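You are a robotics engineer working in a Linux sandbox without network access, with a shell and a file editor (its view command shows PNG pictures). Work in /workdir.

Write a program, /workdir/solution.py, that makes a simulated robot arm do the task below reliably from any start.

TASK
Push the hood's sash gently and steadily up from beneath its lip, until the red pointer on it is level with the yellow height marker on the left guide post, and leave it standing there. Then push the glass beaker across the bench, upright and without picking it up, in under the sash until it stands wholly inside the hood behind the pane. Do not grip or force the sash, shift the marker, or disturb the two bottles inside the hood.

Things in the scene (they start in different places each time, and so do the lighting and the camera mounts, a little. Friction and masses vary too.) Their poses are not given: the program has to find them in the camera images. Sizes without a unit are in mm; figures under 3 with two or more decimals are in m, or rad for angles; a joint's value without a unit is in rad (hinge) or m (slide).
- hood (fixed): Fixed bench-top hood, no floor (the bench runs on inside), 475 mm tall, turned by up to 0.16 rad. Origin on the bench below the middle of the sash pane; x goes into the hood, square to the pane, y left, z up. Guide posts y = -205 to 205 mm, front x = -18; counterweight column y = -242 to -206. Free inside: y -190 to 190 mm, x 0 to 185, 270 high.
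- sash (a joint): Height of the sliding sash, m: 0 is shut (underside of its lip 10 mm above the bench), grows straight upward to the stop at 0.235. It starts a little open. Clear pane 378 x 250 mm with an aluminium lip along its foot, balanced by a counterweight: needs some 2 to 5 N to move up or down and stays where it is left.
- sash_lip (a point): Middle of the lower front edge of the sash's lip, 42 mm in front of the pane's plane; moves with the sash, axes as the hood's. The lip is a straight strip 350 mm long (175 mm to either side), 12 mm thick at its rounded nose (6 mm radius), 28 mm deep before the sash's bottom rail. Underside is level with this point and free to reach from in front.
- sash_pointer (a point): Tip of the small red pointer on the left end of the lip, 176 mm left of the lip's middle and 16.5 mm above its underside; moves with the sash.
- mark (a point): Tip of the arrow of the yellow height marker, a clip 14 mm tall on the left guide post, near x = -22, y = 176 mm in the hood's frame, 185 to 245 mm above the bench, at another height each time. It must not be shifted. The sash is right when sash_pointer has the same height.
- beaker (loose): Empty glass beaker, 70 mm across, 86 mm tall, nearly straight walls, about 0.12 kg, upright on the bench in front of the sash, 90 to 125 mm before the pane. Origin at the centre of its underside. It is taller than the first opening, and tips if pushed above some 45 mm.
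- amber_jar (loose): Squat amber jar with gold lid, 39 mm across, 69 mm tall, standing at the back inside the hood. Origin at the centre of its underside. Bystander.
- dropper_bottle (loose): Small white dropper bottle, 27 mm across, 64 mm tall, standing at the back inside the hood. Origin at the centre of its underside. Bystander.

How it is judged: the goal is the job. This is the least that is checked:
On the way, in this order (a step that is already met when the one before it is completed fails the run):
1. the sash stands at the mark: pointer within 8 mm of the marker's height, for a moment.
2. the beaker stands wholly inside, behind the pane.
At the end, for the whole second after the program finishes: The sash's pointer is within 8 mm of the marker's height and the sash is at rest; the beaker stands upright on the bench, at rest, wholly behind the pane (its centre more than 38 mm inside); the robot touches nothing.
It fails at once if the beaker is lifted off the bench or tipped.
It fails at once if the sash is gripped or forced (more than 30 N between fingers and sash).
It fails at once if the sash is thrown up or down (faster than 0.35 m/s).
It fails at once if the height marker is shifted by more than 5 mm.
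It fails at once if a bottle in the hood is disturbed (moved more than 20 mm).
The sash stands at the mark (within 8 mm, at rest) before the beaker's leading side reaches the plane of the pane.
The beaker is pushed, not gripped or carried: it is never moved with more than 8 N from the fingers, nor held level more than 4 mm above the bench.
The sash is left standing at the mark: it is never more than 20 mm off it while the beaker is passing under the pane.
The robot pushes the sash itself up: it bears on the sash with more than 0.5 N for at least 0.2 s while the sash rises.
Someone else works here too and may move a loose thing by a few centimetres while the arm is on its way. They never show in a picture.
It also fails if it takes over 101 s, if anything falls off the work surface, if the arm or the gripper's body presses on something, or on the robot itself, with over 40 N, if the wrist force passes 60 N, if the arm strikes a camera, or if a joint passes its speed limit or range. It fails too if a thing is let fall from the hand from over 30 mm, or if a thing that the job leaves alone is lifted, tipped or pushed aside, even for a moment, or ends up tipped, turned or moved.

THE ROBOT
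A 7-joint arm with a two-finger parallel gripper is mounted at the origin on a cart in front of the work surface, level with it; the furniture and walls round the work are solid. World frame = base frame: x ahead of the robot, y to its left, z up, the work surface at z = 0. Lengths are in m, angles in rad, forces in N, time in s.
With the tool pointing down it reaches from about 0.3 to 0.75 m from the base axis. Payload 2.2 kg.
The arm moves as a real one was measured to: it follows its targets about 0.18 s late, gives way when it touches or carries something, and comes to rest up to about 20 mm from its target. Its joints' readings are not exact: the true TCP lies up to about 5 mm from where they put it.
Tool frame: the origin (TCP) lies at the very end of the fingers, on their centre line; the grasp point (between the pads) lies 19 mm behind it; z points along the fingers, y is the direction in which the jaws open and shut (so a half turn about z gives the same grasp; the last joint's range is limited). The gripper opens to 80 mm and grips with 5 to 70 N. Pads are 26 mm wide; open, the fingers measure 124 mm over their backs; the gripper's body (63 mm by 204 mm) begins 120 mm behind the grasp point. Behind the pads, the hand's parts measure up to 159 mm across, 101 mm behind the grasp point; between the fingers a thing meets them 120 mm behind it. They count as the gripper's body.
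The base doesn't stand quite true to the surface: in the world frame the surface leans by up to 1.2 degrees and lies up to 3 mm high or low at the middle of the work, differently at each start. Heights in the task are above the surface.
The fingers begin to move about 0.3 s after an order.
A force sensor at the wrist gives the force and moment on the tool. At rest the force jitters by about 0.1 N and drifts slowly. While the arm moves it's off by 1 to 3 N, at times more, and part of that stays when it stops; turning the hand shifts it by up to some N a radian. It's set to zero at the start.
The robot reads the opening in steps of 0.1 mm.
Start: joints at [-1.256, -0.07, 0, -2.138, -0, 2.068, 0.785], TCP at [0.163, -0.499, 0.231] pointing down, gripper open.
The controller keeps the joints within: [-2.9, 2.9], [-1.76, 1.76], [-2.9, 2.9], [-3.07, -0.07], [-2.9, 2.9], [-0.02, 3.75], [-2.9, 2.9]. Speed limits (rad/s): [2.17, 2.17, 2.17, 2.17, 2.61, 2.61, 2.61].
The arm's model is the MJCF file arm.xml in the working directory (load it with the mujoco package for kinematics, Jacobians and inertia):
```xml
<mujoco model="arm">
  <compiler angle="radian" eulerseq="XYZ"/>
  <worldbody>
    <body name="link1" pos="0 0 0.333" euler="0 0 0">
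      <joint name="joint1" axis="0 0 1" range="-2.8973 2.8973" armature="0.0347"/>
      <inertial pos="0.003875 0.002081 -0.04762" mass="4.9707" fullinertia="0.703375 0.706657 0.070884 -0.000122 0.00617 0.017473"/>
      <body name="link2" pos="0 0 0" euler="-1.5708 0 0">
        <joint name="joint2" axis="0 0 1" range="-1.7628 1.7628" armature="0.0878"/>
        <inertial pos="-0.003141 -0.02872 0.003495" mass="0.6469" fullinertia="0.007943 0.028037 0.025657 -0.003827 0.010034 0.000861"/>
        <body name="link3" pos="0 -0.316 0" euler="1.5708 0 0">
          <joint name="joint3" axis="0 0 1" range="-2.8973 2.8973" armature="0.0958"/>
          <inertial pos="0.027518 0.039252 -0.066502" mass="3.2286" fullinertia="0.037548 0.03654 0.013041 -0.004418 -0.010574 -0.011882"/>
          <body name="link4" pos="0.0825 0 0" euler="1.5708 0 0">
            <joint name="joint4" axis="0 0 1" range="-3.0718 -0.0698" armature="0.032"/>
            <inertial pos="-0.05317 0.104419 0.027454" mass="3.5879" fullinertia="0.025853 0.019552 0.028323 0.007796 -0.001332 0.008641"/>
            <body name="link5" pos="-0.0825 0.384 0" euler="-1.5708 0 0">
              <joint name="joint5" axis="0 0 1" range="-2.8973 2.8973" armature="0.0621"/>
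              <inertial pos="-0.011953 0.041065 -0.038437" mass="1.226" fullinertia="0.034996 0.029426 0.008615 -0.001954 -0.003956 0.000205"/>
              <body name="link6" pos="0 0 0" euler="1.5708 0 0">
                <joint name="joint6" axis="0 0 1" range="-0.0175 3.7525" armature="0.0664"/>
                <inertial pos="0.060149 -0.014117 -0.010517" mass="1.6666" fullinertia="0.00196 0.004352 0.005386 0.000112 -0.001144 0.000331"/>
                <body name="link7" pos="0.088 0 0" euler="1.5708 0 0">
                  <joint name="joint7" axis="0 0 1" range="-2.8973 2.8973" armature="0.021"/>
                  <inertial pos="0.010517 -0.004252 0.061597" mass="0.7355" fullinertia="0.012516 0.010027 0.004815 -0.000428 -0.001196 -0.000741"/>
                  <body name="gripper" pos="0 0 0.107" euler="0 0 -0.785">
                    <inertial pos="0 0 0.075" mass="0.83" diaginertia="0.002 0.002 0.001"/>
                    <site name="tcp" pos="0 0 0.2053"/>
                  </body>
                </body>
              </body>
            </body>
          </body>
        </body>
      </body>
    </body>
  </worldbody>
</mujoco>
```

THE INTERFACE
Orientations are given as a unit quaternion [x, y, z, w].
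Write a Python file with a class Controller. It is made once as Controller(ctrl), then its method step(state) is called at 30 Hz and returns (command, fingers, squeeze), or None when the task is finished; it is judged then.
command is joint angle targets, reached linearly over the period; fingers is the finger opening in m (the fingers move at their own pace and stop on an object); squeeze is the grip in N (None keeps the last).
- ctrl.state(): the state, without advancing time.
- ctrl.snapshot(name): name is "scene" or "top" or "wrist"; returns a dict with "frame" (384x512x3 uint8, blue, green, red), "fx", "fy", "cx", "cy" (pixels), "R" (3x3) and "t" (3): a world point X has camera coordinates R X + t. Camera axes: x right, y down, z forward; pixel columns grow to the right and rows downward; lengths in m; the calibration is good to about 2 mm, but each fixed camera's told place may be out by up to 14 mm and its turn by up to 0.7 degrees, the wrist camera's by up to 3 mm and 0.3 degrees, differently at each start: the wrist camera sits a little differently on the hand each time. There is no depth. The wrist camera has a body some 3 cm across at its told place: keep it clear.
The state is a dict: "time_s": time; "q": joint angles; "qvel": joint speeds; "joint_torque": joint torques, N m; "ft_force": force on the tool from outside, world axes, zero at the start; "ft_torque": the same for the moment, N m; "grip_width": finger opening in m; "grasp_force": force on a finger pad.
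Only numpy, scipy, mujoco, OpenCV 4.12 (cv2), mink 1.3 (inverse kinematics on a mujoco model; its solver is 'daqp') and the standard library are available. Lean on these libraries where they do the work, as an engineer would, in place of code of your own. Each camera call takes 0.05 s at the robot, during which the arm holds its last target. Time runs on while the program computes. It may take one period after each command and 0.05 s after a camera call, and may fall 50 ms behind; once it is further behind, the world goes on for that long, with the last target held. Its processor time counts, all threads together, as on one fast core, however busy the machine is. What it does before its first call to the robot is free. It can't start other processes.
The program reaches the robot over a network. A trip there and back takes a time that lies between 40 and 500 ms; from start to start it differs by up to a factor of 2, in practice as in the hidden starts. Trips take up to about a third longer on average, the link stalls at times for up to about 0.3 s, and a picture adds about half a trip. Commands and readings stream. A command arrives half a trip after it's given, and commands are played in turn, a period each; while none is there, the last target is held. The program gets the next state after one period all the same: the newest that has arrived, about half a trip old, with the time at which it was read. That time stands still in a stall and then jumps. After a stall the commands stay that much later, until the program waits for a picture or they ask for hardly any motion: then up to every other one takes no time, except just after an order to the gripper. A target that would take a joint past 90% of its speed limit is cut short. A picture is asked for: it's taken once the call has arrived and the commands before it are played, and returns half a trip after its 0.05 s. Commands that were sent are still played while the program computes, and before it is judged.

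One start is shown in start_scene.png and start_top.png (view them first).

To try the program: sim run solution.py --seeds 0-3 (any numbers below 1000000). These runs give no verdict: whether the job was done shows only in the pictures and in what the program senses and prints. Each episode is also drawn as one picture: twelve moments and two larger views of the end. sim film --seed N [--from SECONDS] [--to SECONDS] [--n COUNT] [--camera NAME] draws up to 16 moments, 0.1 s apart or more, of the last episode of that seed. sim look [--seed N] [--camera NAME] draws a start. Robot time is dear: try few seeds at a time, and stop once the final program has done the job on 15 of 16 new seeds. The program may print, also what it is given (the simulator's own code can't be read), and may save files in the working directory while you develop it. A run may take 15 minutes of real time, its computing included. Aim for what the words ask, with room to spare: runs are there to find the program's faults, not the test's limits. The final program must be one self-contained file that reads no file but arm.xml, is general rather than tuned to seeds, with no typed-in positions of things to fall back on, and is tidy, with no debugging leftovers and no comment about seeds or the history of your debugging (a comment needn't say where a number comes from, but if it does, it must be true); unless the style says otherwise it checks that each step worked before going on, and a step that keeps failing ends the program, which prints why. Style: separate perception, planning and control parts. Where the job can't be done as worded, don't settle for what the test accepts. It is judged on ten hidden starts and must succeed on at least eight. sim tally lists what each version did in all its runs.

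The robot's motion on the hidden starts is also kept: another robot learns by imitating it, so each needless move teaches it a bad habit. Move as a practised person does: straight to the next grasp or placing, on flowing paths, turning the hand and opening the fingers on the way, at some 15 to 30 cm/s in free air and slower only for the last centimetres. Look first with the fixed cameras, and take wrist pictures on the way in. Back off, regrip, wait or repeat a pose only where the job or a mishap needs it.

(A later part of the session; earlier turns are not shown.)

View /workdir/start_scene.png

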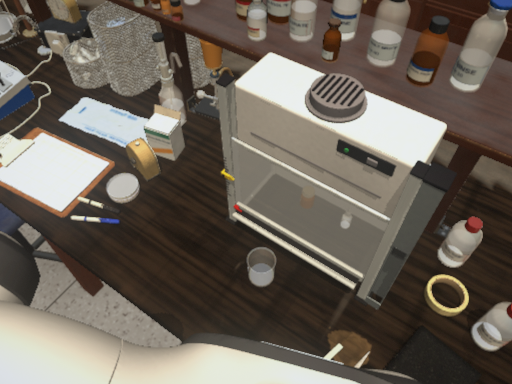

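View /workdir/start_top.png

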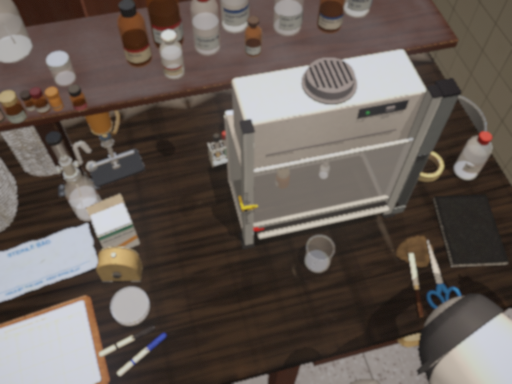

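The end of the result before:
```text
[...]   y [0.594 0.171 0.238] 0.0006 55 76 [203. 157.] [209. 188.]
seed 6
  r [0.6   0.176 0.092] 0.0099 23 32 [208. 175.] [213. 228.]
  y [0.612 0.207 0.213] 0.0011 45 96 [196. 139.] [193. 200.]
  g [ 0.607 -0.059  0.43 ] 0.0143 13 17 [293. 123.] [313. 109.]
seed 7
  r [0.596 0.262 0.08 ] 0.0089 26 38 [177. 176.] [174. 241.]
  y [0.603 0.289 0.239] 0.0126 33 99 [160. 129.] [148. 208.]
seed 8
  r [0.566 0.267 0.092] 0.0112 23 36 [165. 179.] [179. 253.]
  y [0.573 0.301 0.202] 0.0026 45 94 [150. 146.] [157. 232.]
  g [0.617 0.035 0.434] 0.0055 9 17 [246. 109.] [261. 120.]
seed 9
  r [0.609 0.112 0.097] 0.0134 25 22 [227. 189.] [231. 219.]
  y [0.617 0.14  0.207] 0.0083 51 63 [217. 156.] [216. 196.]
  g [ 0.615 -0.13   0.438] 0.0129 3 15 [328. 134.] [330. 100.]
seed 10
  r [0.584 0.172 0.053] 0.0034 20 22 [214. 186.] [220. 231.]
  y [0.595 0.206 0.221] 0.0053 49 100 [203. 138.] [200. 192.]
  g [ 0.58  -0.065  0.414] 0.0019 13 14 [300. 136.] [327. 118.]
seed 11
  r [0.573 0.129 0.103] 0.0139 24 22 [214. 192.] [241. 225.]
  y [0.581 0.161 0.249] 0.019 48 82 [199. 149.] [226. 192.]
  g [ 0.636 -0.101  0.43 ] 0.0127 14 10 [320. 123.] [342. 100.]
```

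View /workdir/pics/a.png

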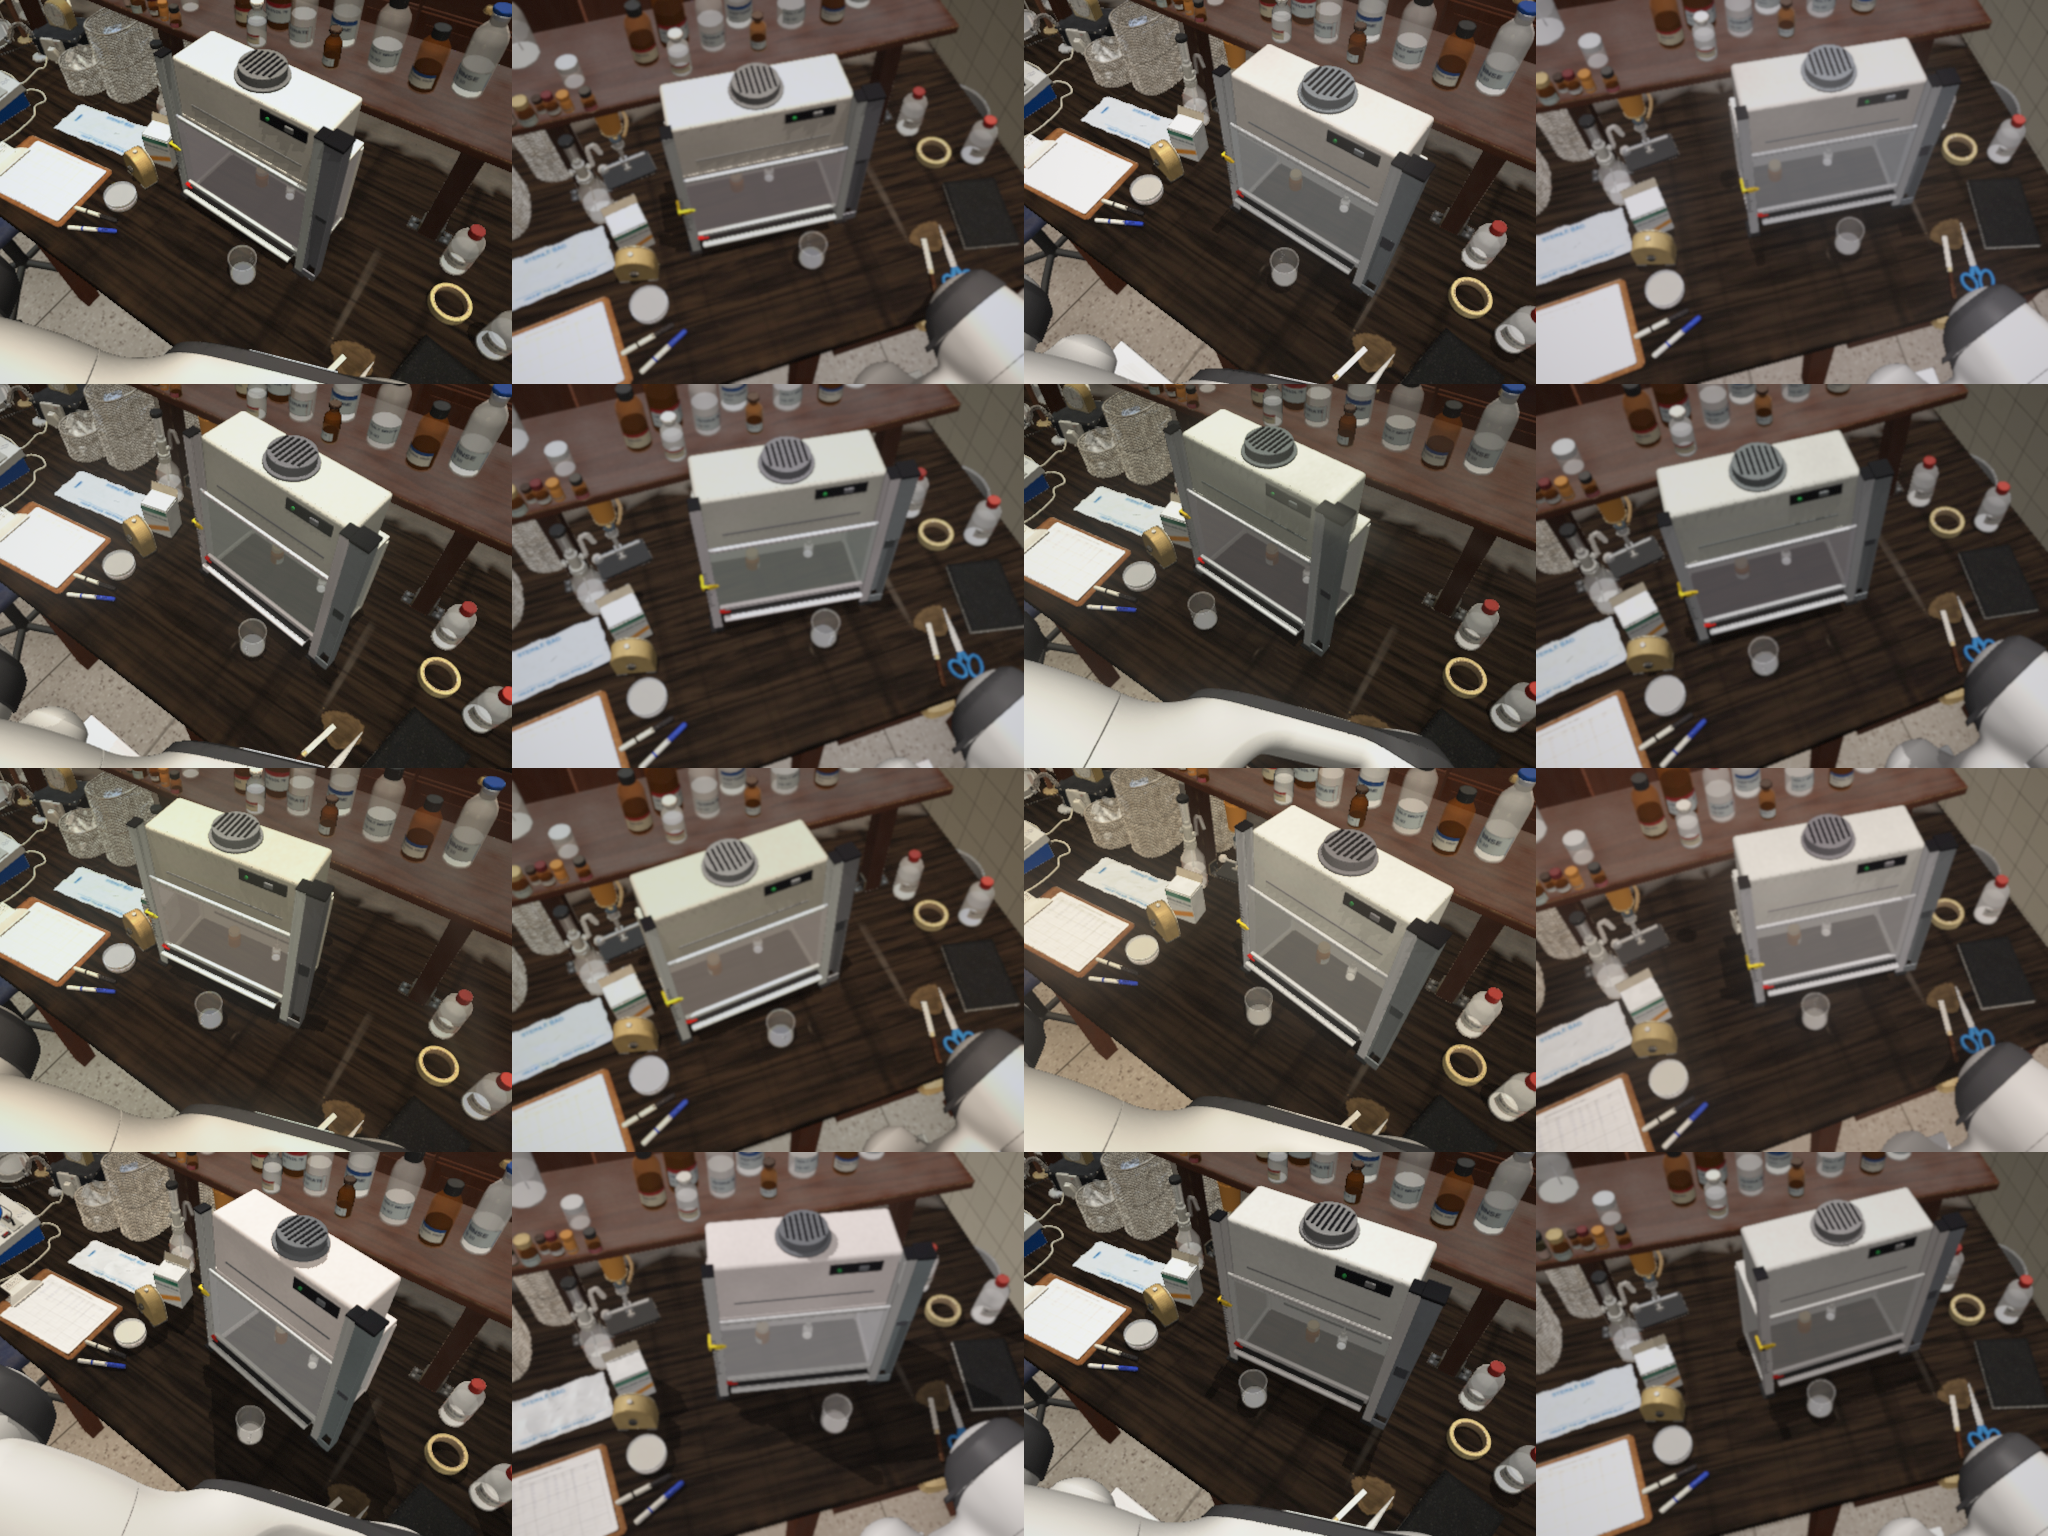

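```bash
cd /workdir; cat > dev/kin.py <<'E'
import numpy as np, mujoco
from scipy.spatial.transform import Rotation as Ro
from scipy.optimize import least_squares
m=mujoco.MjModel.from_xml_path('/workdir/arm.xml');d=mujoco.MjData(m)
LO=np.array([-2.9,-1.76,-2.9,-3.07,-2.9,-.02,-2.9]);HI=np.array([2.9,1.76,2.9,-.07,2.9,3.75,2.9])
Q0=np.array([-1.256,-0.07,0,-2.138,0,2.068,0.785])
def fk(q):
    d.qpos[:]=q;mujoco.mj_kinematics(m,d);return d.site_xpos[0].copy(),d.site_xmat[0].reshape(3,3).copy()
def tool(yaw,pitch,down=True):
    z=np.array([np.cos(pitch)*np.cos(yaw),np.cos(pitch)*np.sin(yaw),-np.sin(pitch)])
    y=np.array([-np.sin(yaw),np.cos(yaw),0])*(1 if down else -1)
    return np.c_[np.cross(y,z),y,z]
def ik7(p,R,q7,q0):
    def r(x):
        a,B=fk(np.r_[x,q7]);return np.r_[a-p,.3*Ro.from_matrix(B@R.T).as_rotvec()]
    s=least_squares(r,np.clip(q0[:6],LO[:6]+1e-3,HI[:6]-1e-3),bounds=(LO[:6],HI[:6]))
    return np.r_[s.x,q7],np.linalg.norm(s.fun)
E
cat > dev/e1.py <<'E'
import sys;sys.path.insert(0,'dev')
from kin import *
np.set_printoptions(precision=2,suppress=True,linewidth=150)
rng=np.random.default_rng(0)
for name,p,th in [('lift0',(.56,-.1,.04),35),('lift1',(.56,-.1,.22),35),('lift0L',(.56,.2,.04),35),('lift1L',(.56,.2,.22),35),('push0',(.41,0,.025),55),('push0',(.41,0,.025),45),('push1',(.63,0,.025),42)]:
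    print(name,p,th)
    for q7 in np.arange(-1.2,2.9,.4):
        sols=[]
        for k in range(12):
            q0=np.array([0,0,0,-2.5,0,2.8,0])+rng.normal(size=7)*[.8,.4,.8,.2,2,.4,0]
            q,e=ik7(np.array(p),tool(0,np.radians(th)),q7,q0)
            if e<1e-4 and abs(q[0])<2 and abs(q[2])<2 and not any(np.abs(q-s).max()<.05 for s in sols): sols.append(q)
        for q in sols:
            fk(q);print('   ',q,'margin %.2f'%np.minimum(q-LO,HI-q).min(),'elbow',d.xpos[4],'wrist',d.xpos[6])
E
python dev/e1.py
```

```text
lift0 (0.56, -0.1, 0.04) 35
    [-1.99  1.52  1.16 -2.56 -2.78  2.51 -1.2 ] margin 0.12 elbow [-0.06 -0.32  0.32] wrist [ 0.28 -0.18  0.19]
    [-1.85  1.22  1.18 -2.53 -2.89  2.6  -0.8 ] margin 0.01 elbow [-0.01 -0.32  0.41] wrist [ 0.3  -0.19  0.22]
    [-0.68  0.26  0.41 -2.54  2.83  2.56  0.8 ] margin 0.07 elbow [ 0.14 -0.07  0.62] wrist [ 0.35 -0.1   0.29]
    [ 0.6   0.33 -0.78 -2.58  2.74  2.44  1.2 ] margin 0.16 elbow [0.16 0.04 0.61] wrist [ 0.35 -0.06  0.29]
    [ 1.1   0.67 -1.17 -2.62  2.72  2.28  1.6 ] margin 0.18 elbow [0.17 0.16 0.56] wrist [ 0.34 -0.04  0.27]
    [ 1.32  1.09 -1.24 -2.66  2.77  2.11  2.  ] margin 0.13 elbow [0.15 0.26 0.45] wrist [ 0.32 -0.02  0.24]
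    [ 1.5   1.54 -1.2  -2.69  2.88  1.97  2.4 ] margin 0.02 elbow [0.1  0.31 0.31] wrist [ 0.3  -0.01  0.22]
lift1 (0.56, -0.1, 0.22) 35
    [ 1.01 -1.11 -1.47 -2.64 -2.19  2.65 -1.2 ] margin 0.43 elbow [-0.08 -0.28  0.48] wrist [ 0.28 -0.18  0.37]
    [ 0.98 -0.75 -1.42 -2.57 -2.35  2.91 -0.8 ] margin 0.50 elbow [-0.05 -0.22  0.57] wrist [ 0.3  -0.19  0.4 ]
    [ 0.95 -0.57 -1.35 -2.5  -2.6   3.03 -0.4 ] margin 0.30 elbow [-0.02 -0.17  0.61] wrist [ 0.32 -0.18  0.43]
    [ 0.91 -0.45 -1.24 -2.46 -2.88  3.08  0.  ] margin 0.02 elbow [-0.01 -0.14  0.63] wrist [ 0.34 -0.16  0.45]
    [ 0.66 -0.3  -0.87 -2.47  2.84  3.07  0.8 ] margin 0.06 elbow [ 0.01 -0.07  0.65] wrist [ 0.35 -0.1   0.47]
    [ 0.26 -0.23 -0.41 -2.51  2.56  3.02  1.2 ] margin 0.34 elbow [ 0.01 -0.03  0.66] wrist [ 0.35 -0.06  0.47]
    [-0.6  -0.26  0.47 -2.58  2.32  2.89  1.6 ] margin 0.49 elbow [0.01 0.04 0.66] wrist [ 0.34 -0.04  0.45]
    [-1.25 -0.56  1.11 -2.66  2.18  2.6   2.  ] margin 0.41 elbow [0.03 0.15 0.62] wrist [ 0.32 -0.02  0.42]
    [-1.51 -1.19  1.34 -2.74  2.22  2.1   2.4 ] margin 0.33 elbow [0.06 0.29 0.47] wrist [ 0.3  -0.01  0.4 ]
lift0L (0.56, 0.2, 0.04) 35
    [-1.19  1.69  1.23 -2.63 -2.89  1.69 -0.8 ] margin 0.01 elbow [ 0.19 -0.26  0.27] wrist [0.3  0.11 0.22]
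    [-1.02  1.19  1.27 -2.59 -2.65  1.87 -0.4 ] margin 0.25 elbow [ 0.23 -0.22  0.43] wrist [0.32 0.12 0.25]
    [-0.74  0.67  1.12 -2.54 -2.5   2.16  0.  ] margin 0.40 elbow [ 0.21 -0.1   0.56] wrist [0.34 0.14 0.27]
    [ 0.12  0.31  0.33 -2.47 -2.46  2.46  0.4 ] margin 0.44 elbow [0.17 0.05 0.61] wrist [0.35 0.17 0.29]
    [ 1.25  0.42 -0.75 -2.41 -2.55  2.68  0.8 ] margin 0.35 elbow [0.11 0.16 0.6 ] wrist [0.35 0.2  0.29]
    [ 1.58  0.65 -1.02 -2.36 -2.72  2.81  1.2 ] margin 0.18 elbow [0.07 0.23 0.56] wrist [0.35 0.24 0.29]
    [ 1.91  1.18 -1.14 -2.33  2.9   2.87  2.4 ] margin 0.00 elbow [-0.03  0.31  0.42] wrist [0.3  0.29 0.22]
    [-1.13 -1.37  1.99 -2.36  2.69  2.8   2.8 ] margin 0.10 elbow [-0.07  0.32  0.36] wrist [0.28 0.28 0.19]
lift1L (0.56, 0.2, 0.22) 35
    [-1.01 -0.69  1.37 -2.73 -0.47  3.52 -1.2 ] margin 0.23 elbow [-0.03  0.2   0.59] wrist [0.28 0.12 0.37]
    [-1.08 -0.83  1.33 -2.67 -0.86  3.59 -0.8 ] margin 0.16 elbow [-0.03  0.23  0.56] wrist [0.3  0.11 0.4 ]
    [ 1.67 -0.55 -1.22 -2.59 -2.02  2.37 -0.4 ] margin 0.48 elbow [ 0.09 -0.13  0.62] wrist [0.32 0.12 0.43]
    [-0.36 -0.2   0.71 -2.49 -2.04  2.92  0.  ] margin 0.58 elbow [0.02 0.05 0.66] wrist [0.34 0.14 0.45]
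    [-0.89 -0.4   1.23 -2.41 -2.27  3.12  0.4 ] margin 0.63 elbow [-0.    0.12  0.63] wrist [0.35 0.17 0.47]
    [-0.99 -0.49  1.36 -2.34 -2.58  3.18  0.8 ] margin 0.32 elbow [-0.01  0.16  0.62] wrist [0.35 0.2  0.47]
    [-1.03 -0.54  1.45 -2.3  -2.9   3.21  1.2 ] margin 0.00 elbow [-0.01  0.17  0.61] wrist [0.35 0.24 0.47]
    [-1.03 -0.62  1.59 -2.31  2.74  3.2   2.  ] margin 0.16 elbow [-0.03  0.2   0.59] wrist [0.32 0.28 0.42]
    [-1.   -0.69  1.62 -2.37  2.43  3.16  2.4 ] margin 0.47 elbow [-0.04  0.22  0.57] wrist [0.3  0.29 0.4 ]
    [-0.96 -0.84  1.62 -2.45  2.15  3.05  2.8 ] margin 0.10 elbow [-0.07  0.24  0.54] wrist [0.28 0.28 0.37]
push0 (0.41, 0, 0.025) 55
    [ 1.18 -0.85 -1.71 -2.92 -2.39  2.53 -0.8 ] margin 0.15 elbow [-0.02 -0.26  0.53] wrist [ 0.23 -0.09  0.28]
    [ 1.27 -0.52 -1.63 -2.85 -2.52  2.75 -0.4 ] margin 0.22 elbow [ 0.03 -0.18  0.6 ] wrist [ 0.26 -0.08  0.3 ]
    [-1.82  0.3   1.58 -2.8  -2.7   2.86  0.  ] margin 0.20 elbow [ 0.06 -0.11  0.64] wrist [ 0.28 -0.06  0.32]
    [ 1.32 -0.3  -1.56 -2.8  -2.7   2.86  0.  ] margin 0.20 elbow [ 0.06 -0.11  0.64] wrist [ 0.28 -0.06  0.32]
    [-1.32 -0.32  1.56 -2.8   2.69  2.86  1.6 ] margin 0.21 elbow [0.06 0.11 0.63] wrist [0.28 0.06 0.32]
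    [-1.26 -0.54  1.64 -2.86  2.5   2.73  2.  ] margin 0.21 elbow [0.03 0.19 0.6 ] wrist [0.26 0.08 0.3 ]
    [ 1.88  0.54 -1.5  -2.86  2.5   2.73  2.  ] margin 0.21 elbow [0.03 0.19 0.6 ] wrist [0.26 0.08 0.3 ]
    [-1.17 -0.88  1.72 -2.92  2.39  2.51  2.4 ] margin 0.15 elbow [-0.02  0.26  0.52] wrist [0.23 0.09 0.28]
    [ 1.97  0.88 -1.42 -2.92  2.39  2.51  2.4 ] margin 0.15 elbow [-0.02  0.26  0.52] wrist [0.23 0.09 0.28]
push0 (0.41, 0, 0.025) 45
    [ 1.08 -1.08 -1.9  -3.   -2.79  2.39 -0.8 ] margin 0.07 elbow [-0.07 -0.29  0.46] wrist [ 0.19 -0.09  0.24]
    [ 1.19 -0.78 -1.76 -2.96 -2.83  2.5  -0.4 ] margin 0.07 elbow [-0.01 -0.25  0.55] wrist [ 0.21 -0.08  0.27]
    [-1.19 -0.8   1.77 -2.97  2.83  2.49  2.  ] margin 0.07 elbow [-0.01  0.25  0.54] wrist [0.21 0.08 0.27]
    [ 1.96  0.8  -1.37 -2.97  2.83  2.49  2.  ] margin 0.07 elbow [-0.01  0.25  0.54] wrist [0.21 0.08 0.27]
    [-1.07 -1.1   1.92 -3.    2.79  2.38  2.4 ] margin 0.07 elbow [-0.07  0.3   0.45] wrist [0.19 0.09 0.24]
push1 (0.63, 0, 0.025) 42
    [-1.43  1.2   1.21 -2.38 -2.58  2.41 -0.8 ] margin 0.32 elbow [ 0.12 -0.29  0.42] wrist [ 0.4  -0.09  0.23]
    [-1.22  0.84  1.07 -2.32 -2.64  2.6  -0.4 ] margin 0.26 elbow [ 0.16 -0.22  0.51] wrist [ 0.42 -0.08  0.26]
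    [-0.94  0.59  0.83 -2.28 -2.77  2.73  0.  ] margin 0.13 elbow [ 0.18 -0.14  0.56] wrist [ 0.44 -0.06  0.28]
    [ 0.96  0.61 -0.86 -2.28  2.76  2.72  1.6 ] margin 0.14 elbow [0.18 0.15 0.56] wrist [0.44 0.06 0.28]
    [ 1.24  0.86 -1.08 -2.33  2.63  2.59  2.  ] margin 0.27 elbow [0.15 0.23 0.51] wrist [0.42 0.08 0.26]
    [ 1.45  1.23 -1.21 -2.38  2.58  2.4   2.4 ] margin 0.32 elbow [0.11 0.3  0.41] wrist [0.4  0.09 0.23]
    [-1.53 -1.69  1.88 -2.44  2.62  2.16  2.8 ] margin 0.07 elbow [0.06 0.31 0.27] wrist [0.37 0.08 0.21]
```

```bash
cd /workdir; cat > dev/explore.py <<'E'
import numpy as np, pickle, mujoco, mink
def tool(yaw,pitch):
    z=np.array([np.cos(pitch)*np.cos(yaw),np.cos(pitch)*np.sin(yaw),-np.sin(pitch)])
    y=np.array([-np.sin(yaw),np.cos(yaw),0])
    return np.c_[np.cross(y,z),y,z]
QREF=np.array([-1.4,0.85,1.35,-2.65,-2.4,2.5,-0.5])
class Controller:
    def __init__(s, ctrl):
        s.c=ctrl
        s.m=mujoco.MjModel.from_xml_path('arm.xml');s.cfg=mink.Configuration(s.m)
        s.t=mink.FrameTask('tcp','site',1.,.3);s.p=mink.PostureTask(s.m,2e-3);s.p.set_target(QREF)
        s.lim=[mink.ConfigurationLimit(s.m,min_distance_from_limits=.05)]
        P=[(.40,-.06,.18,0,48),(.44,.08,.13,0,40),(.49,.08,.06,0,35),(.49,.08,.20,0,35),(.48,.10,.27,0,30),(.49,.04,.24,25,30),(.49,-.17,.24,15,35),(.47,-.04,.42,0,30),(.43,-.12,.14,0,55)]
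        s.Q=[s.ik(np.array(p[:3]),tool(np.radians(p[3]),np.radians(p[4]))) for p in P]
        s.log=[];s.pics=[];s.g=s.run()
    def ik(s,p,R):
        s.cfg.update(QREF);s.t.set_target(mink.SE3.from_rotation_and_translation(mink.SO3.from_matrix(R),p))
        for i in range(60):
            v=mink.solve_ik(s.cfg,[s.t,s.p],1.,'daqp',1e-5,limits=s.lim);s.cfg.integrate_inplace(v*.5,1.)
        print(s.cfg.q.round(2),np.abs(s.t.compute_error(s.cfg)).max().round(4));return s.cfg.q.copy()
    def snap(s,names):
        for n in names:
            p=s.c.snapshot(n);p['name']=n;p['state']=s.c.state();p['k']=len(s.log);s.pics.append(p)
    def run(s):
        s.snap(['scene','top'])
        q=s.st['q'].copy()
        for i,qq in enumerate(s.Q):
            n=100 if i==0 else 45
            for k in range(1,n+1):
                u=k/n;u=u**3*(10-15*u+6*u*u)
                yield q+u*(qq-q),(.04 if i==8 else 0.),10
            q=qq
            s.snap(['wrist'])
            for k in range(25): yield q,(.04 if i==8 else 0.),10
            s.snap(['wrist','scene','top'])
        pickle.dump((s.log,s.pics),open('data/explore.pkl','wb'))
    def step(s,st):
        s.st=st;c=next(s.g,None)
        if c is not None:s.log.append((st,c))
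        return c
if __name__=='__main__':
    c=Controller(None)
    import sys;sys.path.insert(0,'dev');from kin import *
    for u in np.linspace(0,1,11):
        p,R=fk(Q0+u*(c.Q[0]-Q0));print(p.round(3),R[:,2].round(2),d.xpos[4].round(2),d.xpos[6].round(2))
E
python dev/explore.py
```

```text
[-2.85  0.76  2.13 -3.02 -1.83  3.01 -1.34] 0.0157
[-2.    0.86  1.91 -3.02 -2.34  2.38 -0.5 ] 0.0001
[-1.53  0.86  1.39 -2.87 -2.77  2.18 -0.26] 0.0001
[-1.95  1.04  1.94 -2.94 -2.24  2.29 -0.7 ] 0.0
[-1.96  1.2   2.13 -2.98 -2.09  2.16 -0.78] 0.0
[-2.2   0.87  1.8  -2.68 -2.6   3.16 -0.8 ] 0.0
[-2.31  0.7   1.61 -2.35 -2.71  3.5  -0.73] 0.0
[-2.2   1.63  2.33 -2.84 -1.56  2.09 -1.53] 0.0001
[-2.49  1.14  1.73 -2.9  -1.68  2.49 -1.74] 0.0001
[ 0.163 -0.499  0.231] [ 0.  0. -1.] [ 0.02 -0.06  0.65] [ 0.14 -0.42  0.54]
[ 0.147 -0.485  0.159] [-0.16  0.01 -0.99] [ 0.03 -0.08  0.65] [ 0.16 -0.41  0.47]
[ 0.144 -0.462  0.097] [-0.26 -0.   -0.97] [ 0.03 -0.1   0.64] [ 0.17 -0.39  0.41]
[ 0.158 -0.431  0.045] [-0.29 -0.03 -0.96] [ 0.03 -0.13  0.63] [ 0.18 -0.37  0.36]
[ 0.189 -0.39   0.007] [-0.25 -0.06 -0.97] [ 0.02 -0.15  0.62] [ 0.19 -0.34  0.33]
[ 0.236 -0.342 -0.011] [-0.14 -0.08 -0.99] [-0.   -0.16  0.62] [ 0.2  -0.3   0.31]
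[ 0.291 -0.289 -0.006] [ 0.01 -0.09 -1.  ] [-0.03 -0.17  0.61] [ 0.2  -0.26  0.3 ]
[ 0.344 -0.233  0.023] [ 0.2  -0.09 -0.98] [-0.06 -0.17  0.61] [ 0.2  -0.23  0.31]
[ 0.387 -0.175  0.071] [ 0.39 -0.07 -0.92] [-0.09 -0.16  0.6 ] [ 0.19 -0.2   0.33]
[ 0.41  -0.117  0.126] [ 0.56 -0.04 -0.83] [-0.12 -0.15  0.6 ] [ 0.18 -0.17  0.35]
[ 0.412 -0.061  0.172] [ 0.68  0.   -0.73] [-0.16 -0.12  0.59] [ 0.17 -0.14  0.37]
```

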